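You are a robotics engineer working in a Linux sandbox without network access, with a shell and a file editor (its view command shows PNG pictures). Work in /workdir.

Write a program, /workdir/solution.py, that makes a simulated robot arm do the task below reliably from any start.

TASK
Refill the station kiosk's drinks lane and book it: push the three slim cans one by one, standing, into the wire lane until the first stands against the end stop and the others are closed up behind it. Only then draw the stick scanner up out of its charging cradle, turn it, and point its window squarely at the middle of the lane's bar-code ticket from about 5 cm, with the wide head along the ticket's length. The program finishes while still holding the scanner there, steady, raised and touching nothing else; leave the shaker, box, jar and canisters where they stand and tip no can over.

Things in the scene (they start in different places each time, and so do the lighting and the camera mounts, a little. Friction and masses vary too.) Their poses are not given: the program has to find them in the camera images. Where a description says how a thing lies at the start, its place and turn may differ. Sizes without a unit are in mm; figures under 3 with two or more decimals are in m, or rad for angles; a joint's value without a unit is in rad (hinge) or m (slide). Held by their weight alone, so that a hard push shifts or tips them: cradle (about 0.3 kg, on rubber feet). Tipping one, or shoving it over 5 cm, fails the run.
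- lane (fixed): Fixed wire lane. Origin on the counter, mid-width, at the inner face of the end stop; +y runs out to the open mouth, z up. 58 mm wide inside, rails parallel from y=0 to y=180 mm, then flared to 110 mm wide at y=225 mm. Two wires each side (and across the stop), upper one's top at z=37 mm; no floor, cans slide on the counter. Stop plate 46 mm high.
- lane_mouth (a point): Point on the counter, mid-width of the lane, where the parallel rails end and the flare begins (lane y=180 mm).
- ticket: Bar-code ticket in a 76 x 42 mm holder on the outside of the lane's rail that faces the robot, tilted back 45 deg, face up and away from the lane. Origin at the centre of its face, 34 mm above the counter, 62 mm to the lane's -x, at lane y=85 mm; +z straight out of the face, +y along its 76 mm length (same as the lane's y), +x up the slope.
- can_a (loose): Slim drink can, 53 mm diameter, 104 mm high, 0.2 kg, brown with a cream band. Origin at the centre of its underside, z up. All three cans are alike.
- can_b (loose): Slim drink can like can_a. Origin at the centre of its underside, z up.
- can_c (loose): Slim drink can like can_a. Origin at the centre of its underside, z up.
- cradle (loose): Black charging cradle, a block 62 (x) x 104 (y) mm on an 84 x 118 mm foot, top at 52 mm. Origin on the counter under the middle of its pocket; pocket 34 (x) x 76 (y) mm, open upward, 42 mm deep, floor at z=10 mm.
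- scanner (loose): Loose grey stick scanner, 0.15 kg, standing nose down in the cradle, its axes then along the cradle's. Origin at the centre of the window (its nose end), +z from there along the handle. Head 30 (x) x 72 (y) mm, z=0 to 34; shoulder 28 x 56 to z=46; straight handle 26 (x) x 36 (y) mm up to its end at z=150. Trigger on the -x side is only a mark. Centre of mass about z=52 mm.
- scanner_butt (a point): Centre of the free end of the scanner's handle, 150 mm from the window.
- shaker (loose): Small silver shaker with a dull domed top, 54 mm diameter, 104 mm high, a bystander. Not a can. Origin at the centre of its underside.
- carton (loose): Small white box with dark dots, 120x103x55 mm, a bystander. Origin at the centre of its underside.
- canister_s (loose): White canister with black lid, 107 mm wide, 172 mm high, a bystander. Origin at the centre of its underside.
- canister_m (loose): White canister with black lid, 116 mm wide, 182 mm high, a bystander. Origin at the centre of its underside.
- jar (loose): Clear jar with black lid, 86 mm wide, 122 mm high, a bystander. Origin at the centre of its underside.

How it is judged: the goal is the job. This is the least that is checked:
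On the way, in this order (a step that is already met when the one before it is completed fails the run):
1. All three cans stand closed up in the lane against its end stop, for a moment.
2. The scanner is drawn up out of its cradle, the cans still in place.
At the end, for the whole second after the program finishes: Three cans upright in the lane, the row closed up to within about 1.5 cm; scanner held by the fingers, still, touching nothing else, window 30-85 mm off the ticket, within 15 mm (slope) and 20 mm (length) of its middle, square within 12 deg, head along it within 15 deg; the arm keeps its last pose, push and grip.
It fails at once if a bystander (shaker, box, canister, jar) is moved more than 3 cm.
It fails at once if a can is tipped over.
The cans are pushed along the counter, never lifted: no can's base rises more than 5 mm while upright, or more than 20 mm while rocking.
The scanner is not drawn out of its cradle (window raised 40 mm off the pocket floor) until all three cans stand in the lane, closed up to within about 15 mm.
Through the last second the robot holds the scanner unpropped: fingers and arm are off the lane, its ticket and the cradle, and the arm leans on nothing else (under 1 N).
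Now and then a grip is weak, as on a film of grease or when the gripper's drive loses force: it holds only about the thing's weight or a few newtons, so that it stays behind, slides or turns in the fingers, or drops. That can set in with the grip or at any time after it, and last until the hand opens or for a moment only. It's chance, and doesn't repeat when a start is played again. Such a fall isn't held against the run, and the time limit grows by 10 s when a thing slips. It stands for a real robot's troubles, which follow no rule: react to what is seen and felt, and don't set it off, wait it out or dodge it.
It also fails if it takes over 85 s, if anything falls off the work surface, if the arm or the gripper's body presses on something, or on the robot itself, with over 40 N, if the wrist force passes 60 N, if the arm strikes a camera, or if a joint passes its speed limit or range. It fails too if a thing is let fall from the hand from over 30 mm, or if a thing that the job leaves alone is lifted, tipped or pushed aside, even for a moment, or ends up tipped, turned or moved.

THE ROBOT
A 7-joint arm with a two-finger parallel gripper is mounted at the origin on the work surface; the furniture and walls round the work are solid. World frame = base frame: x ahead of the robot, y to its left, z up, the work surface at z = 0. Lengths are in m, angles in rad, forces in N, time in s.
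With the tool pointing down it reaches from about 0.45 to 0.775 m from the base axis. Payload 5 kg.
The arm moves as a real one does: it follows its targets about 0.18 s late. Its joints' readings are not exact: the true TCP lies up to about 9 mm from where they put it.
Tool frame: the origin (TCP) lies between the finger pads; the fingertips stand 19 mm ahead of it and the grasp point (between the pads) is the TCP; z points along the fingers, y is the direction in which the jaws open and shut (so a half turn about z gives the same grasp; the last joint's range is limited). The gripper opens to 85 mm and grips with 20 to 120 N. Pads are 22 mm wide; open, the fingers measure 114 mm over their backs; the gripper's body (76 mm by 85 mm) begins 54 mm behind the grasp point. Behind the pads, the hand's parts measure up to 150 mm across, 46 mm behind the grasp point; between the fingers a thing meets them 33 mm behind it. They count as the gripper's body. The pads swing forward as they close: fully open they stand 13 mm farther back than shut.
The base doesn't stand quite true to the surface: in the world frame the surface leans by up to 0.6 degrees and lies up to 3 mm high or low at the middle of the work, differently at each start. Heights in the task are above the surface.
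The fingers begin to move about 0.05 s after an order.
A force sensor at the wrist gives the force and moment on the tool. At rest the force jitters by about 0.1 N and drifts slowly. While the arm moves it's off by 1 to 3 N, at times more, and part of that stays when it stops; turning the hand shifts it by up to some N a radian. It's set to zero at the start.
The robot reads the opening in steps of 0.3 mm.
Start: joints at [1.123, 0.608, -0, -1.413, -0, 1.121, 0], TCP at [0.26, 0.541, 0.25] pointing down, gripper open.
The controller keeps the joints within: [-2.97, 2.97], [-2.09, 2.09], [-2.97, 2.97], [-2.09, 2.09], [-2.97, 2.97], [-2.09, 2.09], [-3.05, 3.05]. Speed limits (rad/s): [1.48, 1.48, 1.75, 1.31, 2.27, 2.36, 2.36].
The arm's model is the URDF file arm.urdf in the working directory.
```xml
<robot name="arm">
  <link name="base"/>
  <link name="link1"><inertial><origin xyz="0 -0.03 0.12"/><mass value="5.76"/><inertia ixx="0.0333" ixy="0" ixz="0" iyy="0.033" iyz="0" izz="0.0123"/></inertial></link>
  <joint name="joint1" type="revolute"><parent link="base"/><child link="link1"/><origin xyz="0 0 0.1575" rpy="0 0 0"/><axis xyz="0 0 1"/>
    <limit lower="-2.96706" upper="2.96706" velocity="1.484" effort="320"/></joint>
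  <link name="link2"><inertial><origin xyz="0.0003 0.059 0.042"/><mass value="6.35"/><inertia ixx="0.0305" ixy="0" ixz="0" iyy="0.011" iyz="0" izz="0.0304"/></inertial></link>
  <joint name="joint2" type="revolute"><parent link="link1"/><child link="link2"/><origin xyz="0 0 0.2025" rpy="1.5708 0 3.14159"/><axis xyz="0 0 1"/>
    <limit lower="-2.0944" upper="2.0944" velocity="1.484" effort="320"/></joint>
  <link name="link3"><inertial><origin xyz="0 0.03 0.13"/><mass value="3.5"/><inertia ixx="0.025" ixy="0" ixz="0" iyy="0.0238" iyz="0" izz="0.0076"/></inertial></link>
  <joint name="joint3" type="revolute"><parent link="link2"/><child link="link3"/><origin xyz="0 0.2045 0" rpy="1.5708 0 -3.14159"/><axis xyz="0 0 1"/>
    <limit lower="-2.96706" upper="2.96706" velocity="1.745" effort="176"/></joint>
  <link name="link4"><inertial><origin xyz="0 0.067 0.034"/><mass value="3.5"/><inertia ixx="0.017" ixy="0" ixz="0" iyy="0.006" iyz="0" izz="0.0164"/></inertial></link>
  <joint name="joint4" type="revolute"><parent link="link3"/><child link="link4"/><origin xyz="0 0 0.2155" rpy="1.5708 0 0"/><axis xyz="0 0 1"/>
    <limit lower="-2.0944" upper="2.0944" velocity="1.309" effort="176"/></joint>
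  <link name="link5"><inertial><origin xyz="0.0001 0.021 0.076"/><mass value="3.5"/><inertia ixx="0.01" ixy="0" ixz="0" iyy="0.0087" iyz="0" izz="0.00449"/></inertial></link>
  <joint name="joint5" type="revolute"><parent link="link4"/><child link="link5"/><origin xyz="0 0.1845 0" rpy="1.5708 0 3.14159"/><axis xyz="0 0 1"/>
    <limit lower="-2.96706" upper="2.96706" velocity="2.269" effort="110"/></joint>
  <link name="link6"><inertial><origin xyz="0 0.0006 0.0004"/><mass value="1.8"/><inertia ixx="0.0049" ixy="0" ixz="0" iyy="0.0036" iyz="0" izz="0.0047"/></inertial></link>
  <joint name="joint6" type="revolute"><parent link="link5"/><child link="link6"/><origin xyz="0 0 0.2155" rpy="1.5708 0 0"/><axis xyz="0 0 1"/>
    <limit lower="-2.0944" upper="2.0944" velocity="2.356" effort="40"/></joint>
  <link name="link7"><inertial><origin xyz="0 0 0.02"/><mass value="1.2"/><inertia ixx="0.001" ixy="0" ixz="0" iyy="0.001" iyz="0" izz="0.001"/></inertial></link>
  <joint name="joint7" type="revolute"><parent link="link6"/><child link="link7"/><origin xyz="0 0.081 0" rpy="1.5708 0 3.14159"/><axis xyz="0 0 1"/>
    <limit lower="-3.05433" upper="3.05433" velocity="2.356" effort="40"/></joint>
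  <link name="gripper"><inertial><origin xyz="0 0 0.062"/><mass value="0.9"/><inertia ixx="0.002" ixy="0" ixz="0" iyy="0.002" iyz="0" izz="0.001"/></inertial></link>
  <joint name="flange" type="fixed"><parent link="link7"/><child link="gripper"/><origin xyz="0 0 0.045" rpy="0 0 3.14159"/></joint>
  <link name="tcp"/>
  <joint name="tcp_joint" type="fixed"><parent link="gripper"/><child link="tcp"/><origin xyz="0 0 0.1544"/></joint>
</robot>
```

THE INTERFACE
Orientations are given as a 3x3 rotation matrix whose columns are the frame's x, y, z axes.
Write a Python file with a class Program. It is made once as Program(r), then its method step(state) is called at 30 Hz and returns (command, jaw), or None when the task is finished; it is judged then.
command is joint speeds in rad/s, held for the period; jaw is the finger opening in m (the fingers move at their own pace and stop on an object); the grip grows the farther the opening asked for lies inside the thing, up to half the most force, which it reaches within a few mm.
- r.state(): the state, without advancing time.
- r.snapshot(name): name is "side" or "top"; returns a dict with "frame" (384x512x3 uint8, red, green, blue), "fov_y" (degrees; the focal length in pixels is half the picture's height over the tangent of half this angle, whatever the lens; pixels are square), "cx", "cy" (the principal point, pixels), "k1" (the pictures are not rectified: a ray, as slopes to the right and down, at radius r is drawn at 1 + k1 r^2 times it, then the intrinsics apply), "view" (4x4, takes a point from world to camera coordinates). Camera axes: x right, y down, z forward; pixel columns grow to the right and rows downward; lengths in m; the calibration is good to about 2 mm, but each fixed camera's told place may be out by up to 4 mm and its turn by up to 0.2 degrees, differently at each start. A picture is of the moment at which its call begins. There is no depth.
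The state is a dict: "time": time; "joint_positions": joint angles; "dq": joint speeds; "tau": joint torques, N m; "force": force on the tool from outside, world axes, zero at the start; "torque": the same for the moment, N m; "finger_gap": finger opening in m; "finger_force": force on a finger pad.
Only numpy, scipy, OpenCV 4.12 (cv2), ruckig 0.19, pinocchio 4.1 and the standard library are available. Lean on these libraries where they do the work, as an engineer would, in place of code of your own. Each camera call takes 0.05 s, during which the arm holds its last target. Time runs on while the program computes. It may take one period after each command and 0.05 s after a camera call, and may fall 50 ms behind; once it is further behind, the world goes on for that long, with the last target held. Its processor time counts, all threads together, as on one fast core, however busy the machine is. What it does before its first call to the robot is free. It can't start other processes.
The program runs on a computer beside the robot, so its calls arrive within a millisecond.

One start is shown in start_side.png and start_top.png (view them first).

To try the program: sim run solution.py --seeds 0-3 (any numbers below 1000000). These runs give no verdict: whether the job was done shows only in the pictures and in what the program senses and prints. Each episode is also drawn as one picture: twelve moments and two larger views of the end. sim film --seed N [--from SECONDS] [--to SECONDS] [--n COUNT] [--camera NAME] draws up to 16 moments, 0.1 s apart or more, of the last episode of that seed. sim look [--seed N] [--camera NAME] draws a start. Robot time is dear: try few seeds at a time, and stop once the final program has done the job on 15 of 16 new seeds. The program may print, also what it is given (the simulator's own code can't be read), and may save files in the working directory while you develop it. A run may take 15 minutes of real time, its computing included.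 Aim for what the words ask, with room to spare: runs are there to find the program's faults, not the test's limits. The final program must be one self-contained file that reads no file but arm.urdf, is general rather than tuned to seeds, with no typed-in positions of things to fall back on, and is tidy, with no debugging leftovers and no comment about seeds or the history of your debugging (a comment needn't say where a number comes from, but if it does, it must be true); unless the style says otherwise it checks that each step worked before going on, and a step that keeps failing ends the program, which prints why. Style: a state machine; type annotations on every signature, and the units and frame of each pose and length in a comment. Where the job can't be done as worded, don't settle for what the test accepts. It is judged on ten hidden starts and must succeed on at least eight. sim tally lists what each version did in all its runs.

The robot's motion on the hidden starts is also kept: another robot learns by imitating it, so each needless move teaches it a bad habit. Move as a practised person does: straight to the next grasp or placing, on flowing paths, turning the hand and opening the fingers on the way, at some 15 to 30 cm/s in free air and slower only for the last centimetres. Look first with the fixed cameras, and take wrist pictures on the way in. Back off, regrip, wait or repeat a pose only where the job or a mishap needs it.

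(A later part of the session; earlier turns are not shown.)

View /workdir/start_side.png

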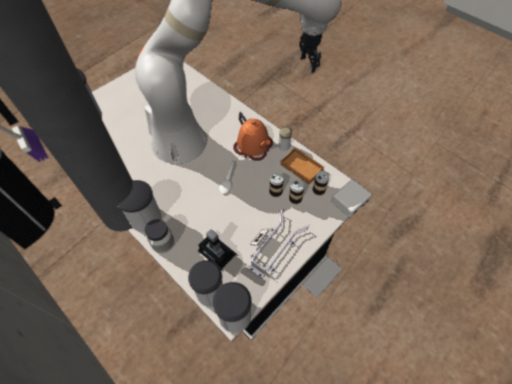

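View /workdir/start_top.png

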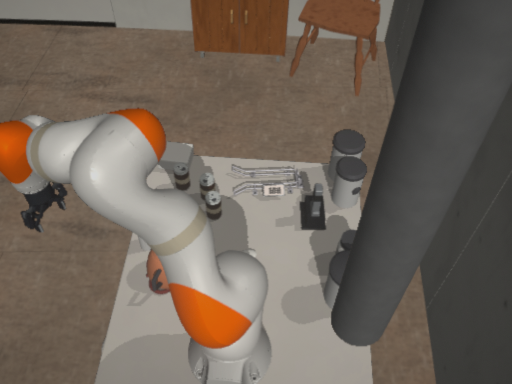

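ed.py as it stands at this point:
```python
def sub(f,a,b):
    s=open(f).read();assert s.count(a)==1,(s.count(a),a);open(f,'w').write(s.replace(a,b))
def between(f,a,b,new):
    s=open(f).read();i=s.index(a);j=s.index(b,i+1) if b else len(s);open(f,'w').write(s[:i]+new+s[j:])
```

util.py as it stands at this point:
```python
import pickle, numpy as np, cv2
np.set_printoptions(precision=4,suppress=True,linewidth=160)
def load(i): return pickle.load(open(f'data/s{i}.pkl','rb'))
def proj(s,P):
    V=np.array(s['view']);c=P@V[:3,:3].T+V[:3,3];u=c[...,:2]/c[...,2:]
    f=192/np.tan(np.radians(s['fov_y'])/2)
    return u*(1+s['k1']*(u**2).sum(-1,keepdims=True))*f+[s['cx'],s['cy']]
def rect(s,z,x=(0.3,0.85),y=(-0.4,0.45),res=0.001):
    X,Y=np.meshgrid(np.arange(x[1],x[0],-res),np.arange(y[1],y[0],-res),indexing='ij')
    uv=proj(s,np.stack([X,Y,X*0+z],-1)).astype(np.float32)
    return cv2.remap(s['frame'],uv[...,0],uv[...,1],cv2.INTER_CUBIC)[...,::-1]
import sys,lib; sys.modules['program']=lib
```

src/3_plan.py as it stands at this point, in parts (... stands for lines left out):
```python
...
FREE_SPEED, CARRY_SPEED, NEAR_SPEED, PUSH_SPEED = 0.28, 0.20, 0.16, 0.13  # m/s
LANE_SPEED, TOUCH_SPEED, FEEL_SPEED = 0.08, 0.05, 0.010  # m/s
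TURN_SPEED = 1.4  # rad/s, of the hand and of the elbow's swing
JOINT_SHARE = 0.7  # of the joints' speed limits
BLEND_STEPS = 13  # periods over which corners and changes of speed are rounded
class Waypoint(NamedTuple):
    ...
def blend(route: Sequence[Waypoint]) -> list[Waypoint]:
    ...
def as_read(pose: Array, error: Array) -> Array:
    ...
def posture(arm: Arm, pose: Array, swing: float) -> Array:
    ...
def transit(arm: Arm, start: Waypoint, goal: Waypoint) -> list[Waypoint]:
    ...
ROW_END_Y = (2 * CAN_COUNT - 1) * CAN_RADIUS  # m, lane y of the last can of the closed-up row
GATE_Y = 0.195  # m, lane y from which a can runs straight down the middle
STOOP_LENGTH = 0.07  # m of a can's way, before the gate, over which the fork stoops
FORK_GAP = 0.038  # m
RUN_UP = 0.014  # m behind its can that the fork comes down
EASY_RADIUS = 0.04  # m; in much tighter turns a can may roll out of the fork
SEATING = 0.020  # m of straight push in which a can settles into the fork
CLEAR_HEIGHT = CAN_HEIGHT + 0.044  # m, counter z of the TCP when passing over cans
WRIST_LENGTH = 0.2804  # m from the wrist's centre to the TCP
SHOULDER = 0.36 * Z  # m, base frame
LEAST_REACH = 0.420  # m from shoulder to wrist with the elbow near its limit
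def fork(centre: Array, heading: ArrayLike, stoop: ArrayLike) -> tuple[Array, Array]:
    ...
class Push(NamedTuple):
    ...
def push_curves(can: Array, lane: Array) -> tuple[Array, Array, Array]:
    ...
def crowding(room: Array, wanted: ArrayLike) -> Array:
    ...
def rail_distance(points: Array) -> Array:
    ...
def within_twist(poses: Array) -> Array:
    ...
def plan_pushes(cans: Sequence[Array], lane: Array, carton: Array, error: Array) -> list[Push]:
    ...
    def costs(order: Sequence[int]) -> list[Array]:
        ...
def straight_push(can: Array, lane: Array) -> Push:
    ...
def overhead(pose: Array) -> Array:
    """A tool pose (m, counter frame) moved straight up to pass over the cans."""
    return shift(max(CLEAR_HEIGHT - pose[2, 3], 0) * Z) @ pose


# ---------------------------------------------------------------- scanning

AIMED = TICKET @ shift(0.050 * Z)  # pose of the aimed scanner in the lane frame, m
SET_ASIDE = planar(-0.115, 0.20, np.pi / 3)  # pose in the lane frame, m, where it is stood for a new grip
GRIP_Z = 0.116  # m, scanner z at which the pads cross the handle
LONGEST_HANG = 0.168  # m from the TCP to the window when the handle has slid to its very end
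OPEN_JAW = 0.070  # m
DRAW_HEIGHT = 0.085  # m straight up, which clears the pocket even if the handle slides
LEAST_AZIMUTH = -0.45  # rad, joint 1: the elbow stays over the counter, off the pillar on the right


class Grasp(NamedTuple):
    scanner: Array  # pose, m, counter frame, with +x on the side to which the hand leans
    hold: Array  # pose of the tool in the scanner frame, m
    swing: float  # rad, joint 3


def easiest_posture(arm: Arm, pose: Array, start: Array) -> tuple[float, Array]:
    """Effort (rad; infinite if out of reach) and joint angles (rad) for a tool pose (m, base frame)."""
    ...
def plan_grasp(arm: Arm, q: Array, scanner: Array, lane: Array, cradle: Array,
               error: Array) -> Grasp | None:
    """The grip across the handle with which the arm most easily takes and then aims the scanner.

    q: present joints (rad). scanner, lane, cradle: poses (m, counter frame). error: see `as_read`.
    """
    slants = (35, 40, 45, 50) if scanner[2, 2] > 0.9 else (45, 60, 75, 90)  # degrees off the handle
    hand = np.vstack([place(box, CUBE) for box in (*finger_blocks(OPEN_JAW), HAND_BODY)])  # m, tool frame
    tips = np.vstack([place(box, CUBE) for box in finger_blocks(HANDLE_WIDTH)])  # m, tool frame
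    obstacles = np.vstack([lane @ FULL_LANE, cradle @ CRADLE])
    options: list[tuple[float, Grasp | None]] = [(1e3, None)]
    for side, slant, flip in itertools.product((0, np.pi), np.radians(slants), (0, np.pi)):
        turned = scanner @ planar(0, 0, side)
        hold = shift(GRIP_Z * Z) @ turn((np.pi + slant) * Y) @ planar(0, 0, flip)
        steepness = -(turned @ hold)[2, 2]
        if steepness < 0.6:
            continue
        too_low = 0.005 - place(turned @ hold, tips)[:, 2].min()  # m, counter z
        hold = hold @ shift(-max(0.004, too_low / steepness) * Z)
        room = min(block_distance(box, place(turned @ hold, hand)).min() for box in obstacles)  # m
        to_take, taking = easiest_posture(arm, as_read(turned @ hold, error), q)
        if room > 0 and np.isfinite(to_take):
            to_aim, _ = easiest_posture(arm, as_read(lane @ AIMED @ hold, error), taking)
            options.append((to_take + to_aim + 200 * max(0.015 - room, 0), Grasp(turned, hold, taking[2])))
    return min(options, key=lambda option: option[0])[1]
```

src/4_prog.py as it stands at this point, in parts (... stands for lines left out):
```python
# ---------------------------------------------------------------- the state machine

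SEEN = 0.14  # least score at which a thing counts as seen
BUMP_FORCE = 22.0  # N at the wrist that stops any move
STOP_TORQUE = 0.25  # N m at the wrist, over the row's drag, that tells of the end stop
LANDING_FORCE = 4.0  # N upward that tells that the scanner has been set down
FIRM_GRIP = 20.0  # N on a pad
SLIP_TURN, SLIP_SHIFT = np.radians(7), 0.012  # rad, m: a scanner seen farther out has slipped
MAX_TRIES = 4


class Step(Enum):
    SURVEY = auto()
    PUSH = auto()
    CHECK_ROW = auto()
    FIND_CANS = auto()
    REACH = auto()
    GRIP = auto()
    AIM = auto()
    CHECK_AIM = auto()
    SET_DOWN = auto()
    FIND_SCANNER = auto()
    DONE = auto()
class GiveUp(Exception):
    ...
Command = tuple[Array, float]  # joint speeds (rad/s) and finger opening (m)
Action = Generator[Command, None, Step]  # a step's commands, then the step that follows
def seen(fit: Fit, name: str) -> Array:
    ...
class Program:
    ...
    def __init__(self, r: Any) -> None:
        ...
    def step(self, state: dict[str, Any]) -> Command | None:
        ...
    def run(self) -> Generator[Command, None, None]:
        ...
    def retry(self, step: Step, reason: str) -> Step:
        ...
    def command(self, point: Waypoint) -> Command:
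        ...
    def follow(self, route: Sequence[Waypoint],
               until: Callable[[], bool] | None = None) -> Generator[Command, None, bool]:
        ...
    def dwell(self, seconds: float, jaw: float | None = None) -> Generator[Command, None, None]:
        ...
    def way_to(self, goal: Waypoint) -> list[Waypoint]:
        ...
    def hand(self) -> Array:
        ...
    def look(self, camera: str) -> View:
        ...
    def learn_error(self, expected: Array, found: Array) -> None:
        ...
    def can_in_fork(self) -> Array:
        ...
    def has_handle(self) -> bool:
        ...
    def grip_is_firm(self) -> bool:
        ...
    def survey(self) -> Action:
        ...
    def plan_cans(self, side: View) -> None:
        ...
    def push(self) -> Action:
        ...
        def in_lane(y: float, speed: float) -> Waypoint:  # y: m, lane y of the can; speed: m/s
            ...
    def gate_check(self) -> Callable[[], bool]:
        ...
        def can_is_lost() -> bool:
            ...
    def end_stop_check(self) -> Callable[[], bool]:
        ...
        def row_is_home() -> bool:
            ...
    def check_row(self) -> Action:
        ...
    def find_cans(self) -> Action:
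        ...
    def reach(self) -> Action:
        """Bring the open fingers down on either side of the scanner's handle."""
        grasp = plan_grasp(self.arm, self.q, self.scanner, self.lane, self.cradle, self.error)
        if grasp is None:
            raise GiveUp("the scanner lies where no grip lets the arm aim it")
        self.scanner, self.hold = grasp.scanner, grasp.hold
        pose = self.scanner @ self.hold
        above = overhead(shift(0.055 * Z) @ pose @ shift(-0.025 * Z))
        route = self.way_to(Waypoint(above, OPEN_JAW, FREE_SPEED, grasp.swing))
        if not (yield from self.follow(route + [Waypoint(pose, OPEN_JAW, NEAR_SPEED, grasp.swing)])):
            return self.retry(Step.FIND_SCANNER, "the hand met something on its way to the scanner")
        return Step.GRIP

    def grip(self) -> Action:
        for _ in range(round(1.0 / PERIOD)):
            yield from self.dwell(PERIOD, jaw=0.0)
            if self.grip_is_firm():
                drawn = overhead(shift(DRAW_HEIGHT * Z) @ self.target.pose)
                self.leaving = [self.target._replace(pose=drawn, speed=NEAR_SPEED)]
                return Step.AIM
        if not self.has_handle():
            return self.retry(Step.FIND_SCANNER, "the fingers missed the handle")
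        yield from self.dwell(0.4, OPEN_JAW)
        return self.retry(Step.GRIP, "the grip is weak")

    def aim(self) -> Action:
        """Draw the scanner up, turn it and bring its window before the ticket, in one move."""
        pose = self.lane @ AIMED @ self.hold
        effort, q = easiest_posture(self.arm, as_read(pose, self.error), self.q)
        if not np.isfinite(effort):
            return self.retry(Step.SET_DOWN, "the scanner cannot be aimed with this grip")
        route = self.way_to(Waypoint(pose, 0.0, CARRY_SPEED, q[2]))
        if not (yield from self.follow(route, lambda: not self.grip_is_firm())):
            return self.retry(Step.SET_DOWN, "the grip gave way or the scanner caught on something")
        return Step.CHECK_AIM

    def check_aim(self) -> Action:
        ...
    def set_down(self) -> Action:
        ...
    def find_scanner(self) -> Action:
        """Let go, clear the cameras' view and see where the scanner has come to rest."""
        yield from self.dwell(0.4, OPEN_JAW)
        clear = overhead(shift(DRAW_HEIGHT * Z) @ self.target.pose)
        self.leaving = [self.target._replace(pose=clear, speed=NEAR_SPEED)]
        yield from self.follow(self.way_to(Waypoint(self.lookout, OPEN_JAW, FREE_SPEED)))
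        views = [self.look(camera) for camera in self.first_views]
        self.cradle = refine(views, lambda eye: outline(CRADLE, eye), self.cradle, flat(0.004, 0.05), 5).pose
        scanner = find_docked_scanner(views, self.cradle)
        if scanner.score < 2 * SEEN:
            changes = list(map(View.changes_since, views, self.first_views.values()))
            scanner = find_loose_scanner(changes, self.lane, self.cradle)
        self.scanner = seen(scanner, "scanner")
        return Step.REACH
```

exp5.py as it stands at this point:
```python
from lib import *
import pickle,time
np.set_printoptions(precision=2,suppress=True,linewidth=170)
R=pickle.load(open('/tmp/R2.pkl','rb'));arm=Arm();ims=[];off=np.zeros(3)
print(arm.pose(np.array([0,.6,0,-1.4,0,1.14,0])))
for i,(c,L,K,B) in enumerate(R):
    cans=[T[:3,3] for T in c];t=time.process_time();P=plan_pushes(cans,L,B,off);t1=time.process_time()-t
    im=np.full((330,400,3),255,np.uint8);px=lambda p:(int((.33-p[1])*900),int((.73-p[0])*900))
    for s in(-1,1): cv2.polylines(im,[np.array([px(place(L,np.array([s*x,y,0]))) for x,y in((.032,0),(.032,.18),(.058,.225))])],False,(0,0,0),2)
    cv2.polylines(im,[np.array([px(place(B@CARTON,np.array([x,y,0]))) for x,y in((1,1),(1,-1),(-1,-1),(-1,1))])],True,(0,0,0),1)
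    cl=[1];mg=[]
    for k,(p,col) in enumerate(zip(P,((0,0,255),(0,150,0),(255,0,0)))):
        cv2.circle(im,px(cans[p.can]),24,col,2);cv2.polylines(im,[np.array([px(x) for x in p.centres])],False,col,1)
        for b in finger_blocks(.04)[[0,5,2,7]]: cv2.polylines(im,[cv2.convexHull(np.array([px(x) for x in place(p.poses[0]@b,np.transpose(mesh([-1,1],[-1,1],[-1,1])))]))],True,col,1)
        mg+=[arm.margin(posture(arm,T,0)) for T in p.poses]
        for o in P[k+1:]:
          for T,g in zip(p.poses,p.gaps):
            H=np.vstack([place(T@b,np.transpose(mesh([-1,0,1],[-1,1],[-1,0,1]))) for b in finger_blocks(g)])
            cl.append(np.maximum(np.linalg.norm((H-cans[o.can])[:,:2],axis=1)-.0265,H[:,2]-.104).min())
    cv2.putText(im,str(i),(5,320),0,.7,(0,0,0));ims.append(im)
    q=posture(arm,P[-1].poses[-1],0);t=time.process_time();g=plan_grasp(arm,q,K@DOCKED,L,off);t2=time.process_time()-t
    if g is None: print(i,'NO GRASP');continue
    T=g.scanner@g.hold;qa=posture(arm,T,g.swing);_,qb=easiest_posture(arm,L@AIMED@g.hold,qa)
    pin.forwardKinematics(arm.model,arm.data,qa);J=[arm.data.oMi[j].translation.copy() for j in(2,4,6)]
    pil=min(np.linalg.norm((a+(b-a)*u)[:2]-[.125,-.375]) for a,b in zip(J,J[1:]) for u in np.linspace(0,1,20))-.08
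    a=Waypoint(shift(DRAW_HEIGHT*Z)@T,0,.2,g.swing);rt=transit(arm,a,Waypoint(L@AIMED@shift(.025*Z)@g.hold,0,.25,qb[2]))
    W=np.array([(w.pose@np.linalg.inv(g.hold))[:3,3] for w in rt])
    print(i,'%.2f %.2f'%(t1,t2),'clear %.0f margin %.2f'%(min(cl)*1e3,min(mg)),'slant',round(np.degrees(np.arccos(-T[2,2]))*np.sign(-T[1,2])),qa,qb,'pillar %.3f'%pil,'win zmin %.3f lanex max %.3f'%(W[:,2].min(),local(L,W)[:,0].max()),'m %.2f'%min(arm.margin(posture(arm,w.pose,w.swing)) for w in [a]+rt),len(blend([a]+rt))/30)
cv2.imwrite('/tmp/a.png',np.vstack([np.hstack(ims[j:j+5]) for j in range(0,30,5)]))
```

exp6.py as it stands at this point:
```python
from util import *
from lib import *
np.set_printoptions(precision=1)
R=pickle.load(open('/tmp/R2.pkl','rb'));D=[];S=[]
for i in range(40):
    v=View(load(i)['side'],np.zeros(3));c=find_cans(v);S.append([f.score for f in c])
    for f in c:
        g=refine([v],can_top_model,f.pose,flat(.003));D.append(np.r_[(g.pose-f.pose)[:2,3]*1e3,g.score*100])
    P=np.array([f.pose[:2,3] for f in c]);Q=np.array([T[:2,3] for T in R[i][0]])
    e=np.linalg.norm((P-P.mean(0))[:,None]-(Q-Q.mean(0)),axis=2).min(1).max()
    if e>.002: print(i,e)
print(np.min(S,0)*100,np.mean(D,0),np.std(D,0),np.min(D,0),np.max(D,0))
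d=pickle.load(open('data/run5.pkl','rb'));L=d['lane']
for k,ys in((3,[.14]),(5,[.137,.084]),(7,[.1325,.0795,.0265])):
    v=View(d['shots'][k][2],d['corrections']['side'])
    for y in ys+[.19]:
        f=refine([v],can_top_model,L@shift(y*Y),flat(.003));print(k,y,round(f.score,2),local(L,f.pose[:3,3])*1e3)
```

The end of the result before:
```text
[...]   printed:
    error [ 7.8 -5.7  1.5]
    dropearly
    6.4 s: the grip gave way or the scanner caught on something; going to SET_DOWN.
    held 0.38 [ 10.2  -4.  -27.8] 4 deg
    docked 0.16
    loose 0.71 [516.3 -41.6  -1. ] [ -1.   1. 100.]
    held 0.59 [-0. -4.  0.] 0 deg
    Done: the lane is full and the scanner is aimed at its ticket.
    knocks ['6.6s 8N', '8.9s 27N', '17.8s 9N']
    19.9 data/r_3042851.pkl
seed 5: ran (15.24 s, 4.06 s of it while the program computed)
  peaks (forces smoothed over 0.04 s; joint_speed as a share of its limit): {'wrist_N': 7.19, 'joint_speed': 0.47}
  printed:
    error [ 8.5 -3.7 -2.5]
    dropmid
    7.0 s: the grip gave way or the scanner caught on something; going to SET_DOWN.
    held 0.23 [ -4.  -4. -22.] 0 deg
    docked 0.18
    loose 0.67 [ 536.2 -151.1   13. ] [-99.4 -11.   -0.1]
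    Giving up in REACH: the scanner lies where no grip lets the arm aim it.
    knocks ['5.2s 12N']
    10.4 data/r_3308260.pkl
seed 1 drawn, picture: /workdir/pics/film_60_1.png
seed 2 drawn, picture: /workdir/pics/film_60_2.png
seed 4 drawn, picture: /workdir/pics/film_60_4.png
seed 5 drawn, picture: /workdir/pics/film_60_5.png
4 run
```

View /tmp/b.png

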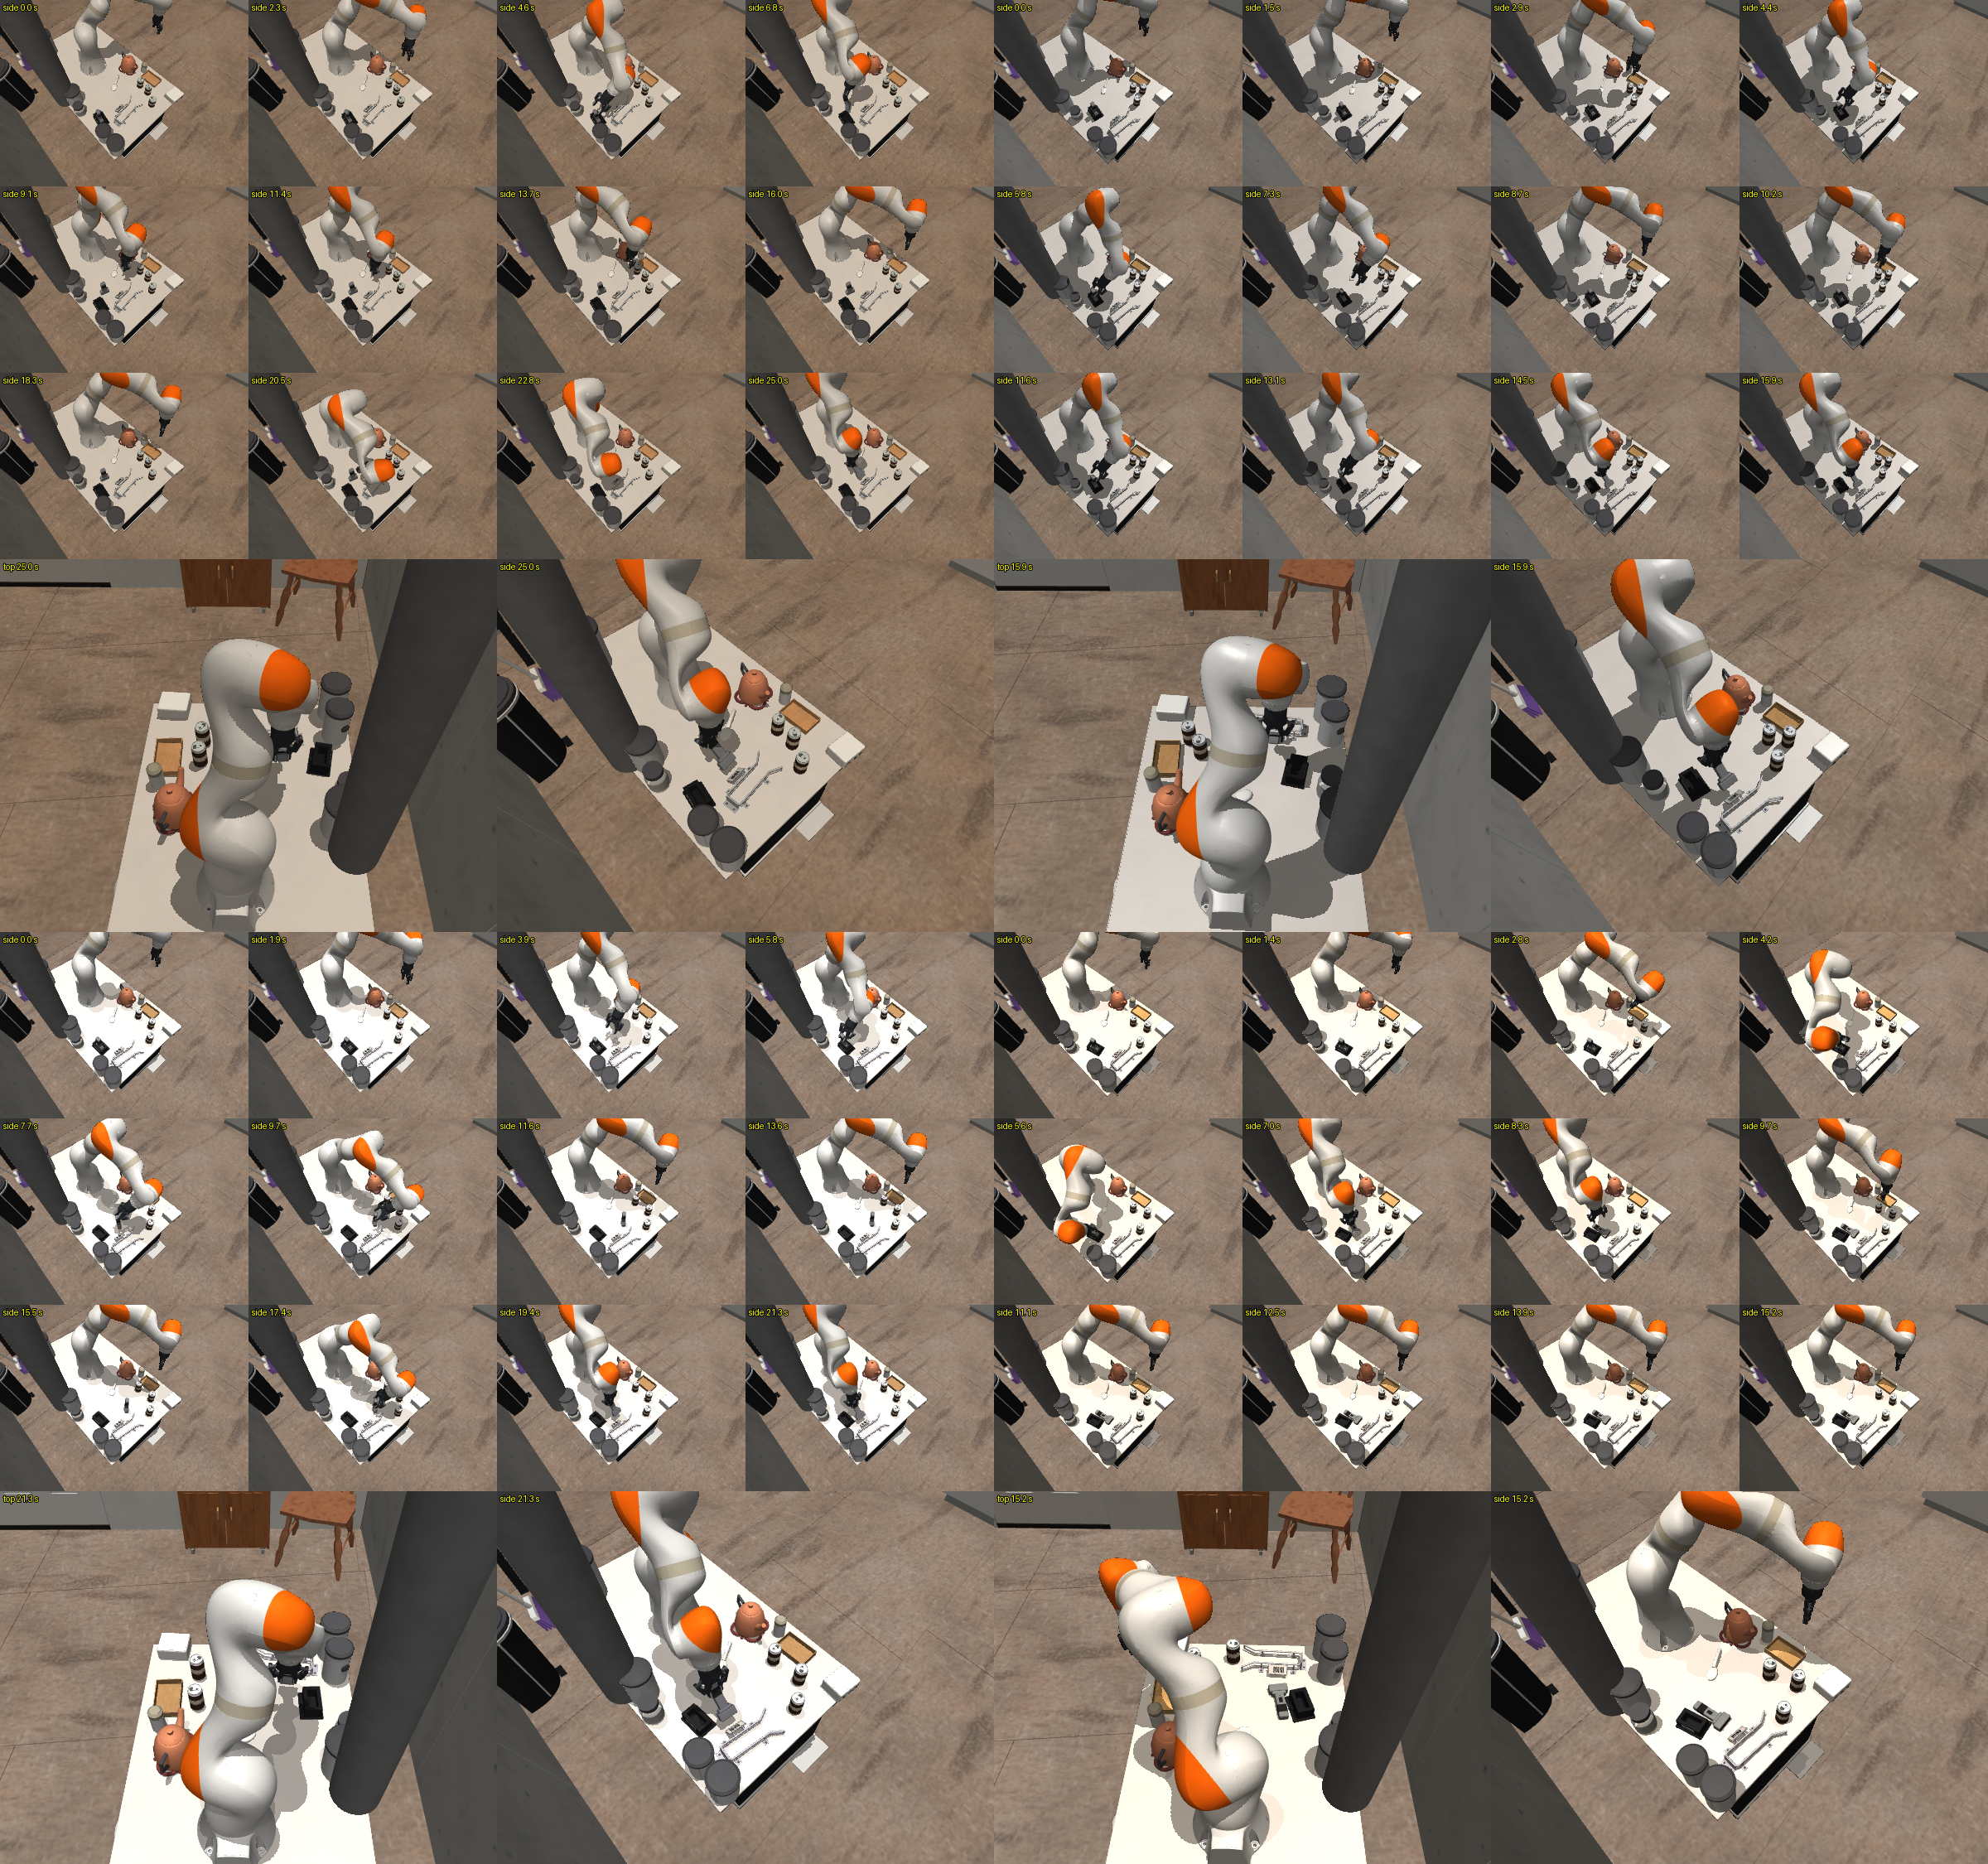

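```bash
cd /workdir; python - <<'E'
from ed import *
f='src/3_plan.py'
sub(f,"    swing: float  # rad, joint 3\n\n\ndef easiest","    swing: float  # rad, joint 3\n    opening: float  # m between the fingers on the way in\n\n\ndef easiest")
between(f,"    slants = (35","    tips = np",'''    if scanner[2, 2] > 0.9:  # standing
        opening, spots, slants = OPEN_JAW, [GRIP_Z], np.radians([35, 40, 45, 50])  # m, m, rad
    else:
        opening, spots, slants = 0.052, [0.075, 0.095, GRIP_Z], np.radians([45, 60, 75, 90])
    hand = np.vstack([place(box, CUBE) for box in (*finger_blocks(opening), HAND_BODY)])  # m, tool frame
''')
sub(f,"for side, slant, flip in itertools.product((0, np.pi), np.radians(slants), (0, np.pi)):","for side, spot, slant, flip in itertools.product((0, np.pi), spots, slants, (0, np.pi)):")
sub(f,"hold = shift(GRIP_Z * Z)","hold = shift(spot * Z)")
sub(f,"            options.append((to_take + to_aim + 200 * max(0.015 - room, 0), Grasp(turned, hold, taking[2])))","            effort = to_take + to_aim + 200 * max(0.015 - room, 0)\n            options.append((effort, Grasp(turned, hold, taking[2], opening)))")
f='src/4_prog.py'
sub(f,'''        route = self.way_to(Waypoint(above, OPEN_JAW, FREE_SPEED, grasp.swing))
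        if not (yield from self.follow(route + [Waypoint(pose, OPEN_JAW, NEAR_SPEED, grasp.swing)])):''','''        route = self.way_to(Waypoint(above, grasp.opening, FREE_SPEED, grasp.swing))
        goal = Waypoint(pose, grasp.opening, NEAR_SPEED, grasp.swing)
        if pose[2, 3] < CAN_HEIGHT:  # down by the counter, the fingers might meet it or the cradle
            route.append(goal._replace(pose=shift(0.05 * Z) @ pose))
            goal = goal._replace(speed=2 * FEEL_SPEED)
        if not (yield from self.follow([*route, goal], lambda: self.state["force"][2] > 2 * LANDING_FORCE)):''')
sub(f,"        route = self.way_to(Waypoint(pose, 0.0, CARRY_SPEED, q[2]))\n","""        above = shift(0.03 * Z) @ pose  # from here even a sagging scanner clears the cradle
        route = self.way_to(Waypoint(above, 0.0, CARRY_SPEED, q[2])) + [Waypoint(pose, 0.0, LANE_SPEED, q[2])]
""")
sub(f,"# N upward that tells that the scanner has been set down","# N upward that tells of having come down on something")
sub(f,'''        yield from self.dwell(0.4, OPEN_JAW)
        clear =''','''        yield from self.dwell(0.4, HANDLE_WIDTH + 0.02)
        clear =''')
f='exp5.py'
s=open(f).read().replace("cans[p.can]","p.centres[1]").replace("cans[o.can]","o.centres[1]").replace("K@DOCKED,L,off","K@DOCKED,L,K,off").replace("finger_blocks(.04)","finger_blocks(.038)").replace("for T in p.poses]","for T in (p.poses if within_twist(p.poses) else p.poses@HALF_TURN)]").replace("L@AIMED@shift(.025*Z)@g.hold","shift(.03*Z)@L@AIMED@g.hold").replace(",qa,qb,'pillar",",'R %.0f'%min((np.linalg.norm(np.diff(p.centres,axis=0),axis=1)/(1e-9+abs(np.diff(np.unwrap(np.arctan2(p.poses[:,1,1],p.poses[:,0,1])))))).min()*1e3 for p in P),'pillar")
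s+='''
rng=np.random.default_rng(0);bad=0;q=posture(arm,P[-1].poses[-1],0)
for k in range(400):
    L=planar(rng.uniform(.555,.69),rng.uniform(-.27,-.16),rng.uniform(-.14,.14));K=planar(rng.uniform(.37,.5),rng.uniform(-.32,-.18),np.radians(rng.uniform(65,122)))
    if np.hypot(*K[:2,3])<.43 or local(L,K[:3,3])[0]>-.11 or local(L,K[:3,3])[1]>.05: continue
    if plan_grasp(arm,q,K@DOCKED,L,K,np.array([.002,-.004,.003])) is None: print('nograsp',L[:2,3],K[:2,3],np.degrees(np.arctan2(K[1,0],K[0,0])))
for k in range(400):
    L=planar(rng.uniform(.555,.69),rng.uniform(-.27,-.16),rng.uniform(-.14,.14));c=place(L,np.array([rng.uniform(-.28,.13),rng.uniform(.17,.45),0]))
    if np.hypot(*c[:2])<.42 or c[0]>.7 or rail_distance(local(L,c))<.035: continue
    if not plan_pushes([c],L,B,np.array([.002,-.004,.003])): print('nopush',c,local(L,c))
'''
open(f,'w').write(s)
E
cat src/[1234]*.py > lib.py; python exp5.py; python - <<'E'
from util import *
from lib import *
d=pickle.load(open('data/run5.pkl','rb'));g=plan_grasp(Arm(),d['q'],d['scanner'],d['lane'],d['cradle'],d['error']);print(g)
if g: print(min(block_distance(b,np.vstack([place(g.scanner@g.hold@x,CUBE) for x in finger_blocks(.052)])).min() for b in d['cradle']@CRADLE))
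E
```

View /tmp/a.png

```text
[[ 1.    0.    0.    0.6 ]
 [ 0.   -1.    0.   -0.  ]
 [ 0.   -0.   -1.    0.26]
 [ 0.    0.    0.    1.  ]]
0 0.22 0.03 clear 14 margin 0.17 slant 45 R 61 pillar 0.306 win zmin 0.098 lanex max -0.097 m 0.19 1.6666666666666667
1 0.16 0.02 clear 14 margin 0.19 slant 50 R 67 pillar 0.303 win zmin 0.098 lanex max -0.097 m 0.10 1.4666666666666666
2 0.14 0.03 clear 14 margin 0.27 slant 40 R 110 pillar 0.311 win zmin 0.098 lanex max -0.097 m 0.18 1.6
3 0.15 0.02 clear 12 margin 0.23 slant 50 R 29 pillar 0.313 win zmin 0.098 lanex max -0.097 m 0.09 1.5666666666666667
4 0.15 0.03 clear 30 margin 0.13 slant 40 R 82 pillar 0.303 win zmin 0.098 lanex max -0.097 m 0.13 1.7666666666666666
5 0.14 0.01 clear 47 margin 0.24 slant -35 R 113 pillar 0.229 win zmin 0.098 lanex max -0.097 m 0.16 1.4666666666666666
6 0.11 0.03 clear 5 margin 0.03 slant 35 R 58 pillar 0.306 win zmin 0.098 lanex max -0.097 m 0.12 1.7333333333333334
7 0.09 0.02 clear 33 margin 0.05 slant -35 R 51 pillar 0.234 win zmin 0.098 lanex max -0.097 m 0.18 1.3
8 0.11 0.01 clear 14 margin 0.23 slant -50 R 51 pillar 0.205 win zmin 0.098 lanex max -0.097 m 0.07 1.6333333333333333
9 0.11 0.01 clear 21 margin 0.07 slant -40 R 75 pillar 0.167 win zmin 0.098 lanex max -0.097 m 0.11 1.6666666666666667
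10 0.10 0.01 clear 52 margin 0.23 slant -40 R 52 pillar 0.211 win zmin 0.098 lanex max -0.097 m 0.27 1.3666666666666667
11 0.12 0.03 clear 14 margin 0.14 slant 40 R 59 pillar 0.304 win zmin 0.098 lanex max -0.097 m 0.07 1.8
12 0.13 0.02 clear 24 margin 0.20 slant 50 R 69 pillar 0.308 win zmin 0.098 lanex max -0.097 m 0.09 1.5666666666666667
13 0.13 0.03 clear 57 margin 0.14 slant 35 R 79 pillar 0.301 win zmin 0.098 lanex max -0.097 m 0.16 1.7333333333333334
14 0.13 0.03 clear 23 margin 0.03 slant 35 R 50 pillar 0.308 win zmin 0.098 lanex max -0.097 m 0.18 1.5
15 0.10 0.01 clear 4 margin 0.03 slant -45 R 61 pillar 0.193 win zmin 0.098 lanex max -0.097 m 0.18 1.4
16 0.12 0.03 clear 23 margin 0.04 slant 45 R 47 pillar 0.309 win zmin 0.098 lanex max -0.097 m 0.05 1.5666666666666667
17 0.13 0.03 clear 48 margin 0.04 slant 40 R 59 pillar 0.310 win zmin 0.098 lanex max -0.097 m 0.14 1.5666666666666667
18 0.14 0.03 clear 20 margin 0.04 slant 40 R 45 pillar 0.311 win zmin 0.098 lanex max -0.097 m 0.13 1.7666666666666666
19 0.16 0.02 clear 18 margin 0.21 slant 50 R 71 pillar 0.275 win zmin 0.098 lanex max -0.097 m 0.08 1.9
20 0.11 0.03 clear 88 margin 0.03 slant 35 R 55 pillar 0.302 win zmin 0.098 lanex max -0.097 m 0.15 1.5
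21 0.14 0.01 clear 28 margin 0.19 slant -45 R 81 pillar 0.153 win zmin 0.098 lanex max -0.097 m 0.13 1.6
22 0.12 0.03 clear 31 margin 0.03 slant 35 R 76 pillar 0.288 win zmin 0.098 lanex max -0.097 m 0.12 1.7666666666666666
23 0.13 0.01 clear 14 margin 0.14 slant -40 R 81 pillar 0.190 win zmin 0.098 lanex max -0.097 m 0.18 1.4666666666666666
24 0.14 0.02 clear 14 margin 0.22 slant 50 R 81 pillar 0.301 win zmin 0.098 lanex max -0.097 m 0.14 1.4333333333333333
25 0.11 0.03 clear 14 margin 0.03 slant 35 R 85 pillar 0.309 win zmin 0.098 lanex max -0.097 m 0.18 1.7333333333333334
26 0.13 0.01 clear 45 margin 0.15 slant -40 R 85 pillar 0.236 win zmin 0.098 lanex max -0.097 m 0.15 1.5
27 0.13 0.01 clear 41 margin 0.12 slant -45 R 119 pillar 0.194 win zmin 0.098 lanex max -0.097 m 0.14 1.5666666666666667
28 0.11 0.03 clear 13 margin 0.09 slant 35 R 79 pillar 0.285 win zmin 0.098 lanex max -0.097 m 0.16 1.6333333333333333
29 0.11 0.01 clear -2 margin 0.12 slant -50 R 61 pillar 0.206 win zmin 0.098 lanex max -0.097 m 0.13 1.4666666666666666
30 0.12 0.02 clear 12 margin 0.12 slant -45 R 83 pillar 0.213 win zmin 0.098 lanex max -0.097 m 0.15 1.5666666666666667
31 0.12 0.01 clear 19 margin 0.10 slant -35 R 66 pillar 0.192 win zmin 0.098 lanex max -0.097 m 0.10 1.5333333333333334
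32 0.11 0.02 clear 31 margin 0.04 slant 50 R 58 pillar 0.314 win zmin 0.098 lanex max -0.097 m 0.16 1.6666666666666667
33 0.13 0.03 clear 14 margin 0.16 slant 45 R 78 pillar 0.292 win zmin 0.098 lanex max -0.097 m 0.14 1.6333333333333333
34 0.13 0.03 clear 19 margin 0.26 slant 35 R 78 pillar 0.289 win zmin 0.098 lanex max -0.097 m 0.15 1.7333333333333334
35 0.13 0.03 clear 14 margin 0.25 slant 35 R 124 pillar 0.289 win zmin 0.098 lanex max -0.097 m 0.16 1.4333333333333333
36 0.11 0.01 clear 14 margin 0.03 slant -40 R 90 pillar 0.202 win zmin 0.098 lanex max -0.097 m 0.16 1.5
37 0.11 0.03 clear 14 margin 0.04 slant 40 R 40 pillar 0.306 win zmin 0.098 lanex max -0.097 m 0.16 1.5666666666666667
38 0.12 0.01 clear 51 margin 0.05 slant -35 R 87 pillar 0.209 win zmin 0.098 lanex max -0.097 m 0.16 1.5333333333333334
39 0.11 0.03 clear 15 margin 0.04 slant 35 R 70 pillar 0.302 win zmin 0.098 lanex max -0.097 m 0.17 1.5
nograsp [ 0.56 -0.16] [ 0.39 -0.2 ] 79.71342149984171
nograsp [ 0.57 -0.23] [ 0.42 -0.32] 112.18248643037529
nograsp [ 0.56 -0.2 ] [ 0.38 -0.32] 97.66843750631956
nograsp [ 0.56 -0.17] [ 0.38 -0.21] 83.32635777998377
nograsp [ 0.56 -0.16] [ 0.43 -0.24] 81.50453160748137
nograsp [ 0.56 -0.23] [ 0.39 -0.32] 92.4788805702087
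nograsp [ 0.58 -0.17] [ 0.41 -0.31] 97.2003465061297
nopush [ 0.68 -0.08  0.  ] [0.08 0.18 0.  ]
nopush [ 0.61 -0.02  0.  ] [-0.07  0.17  0.  ]
None
```

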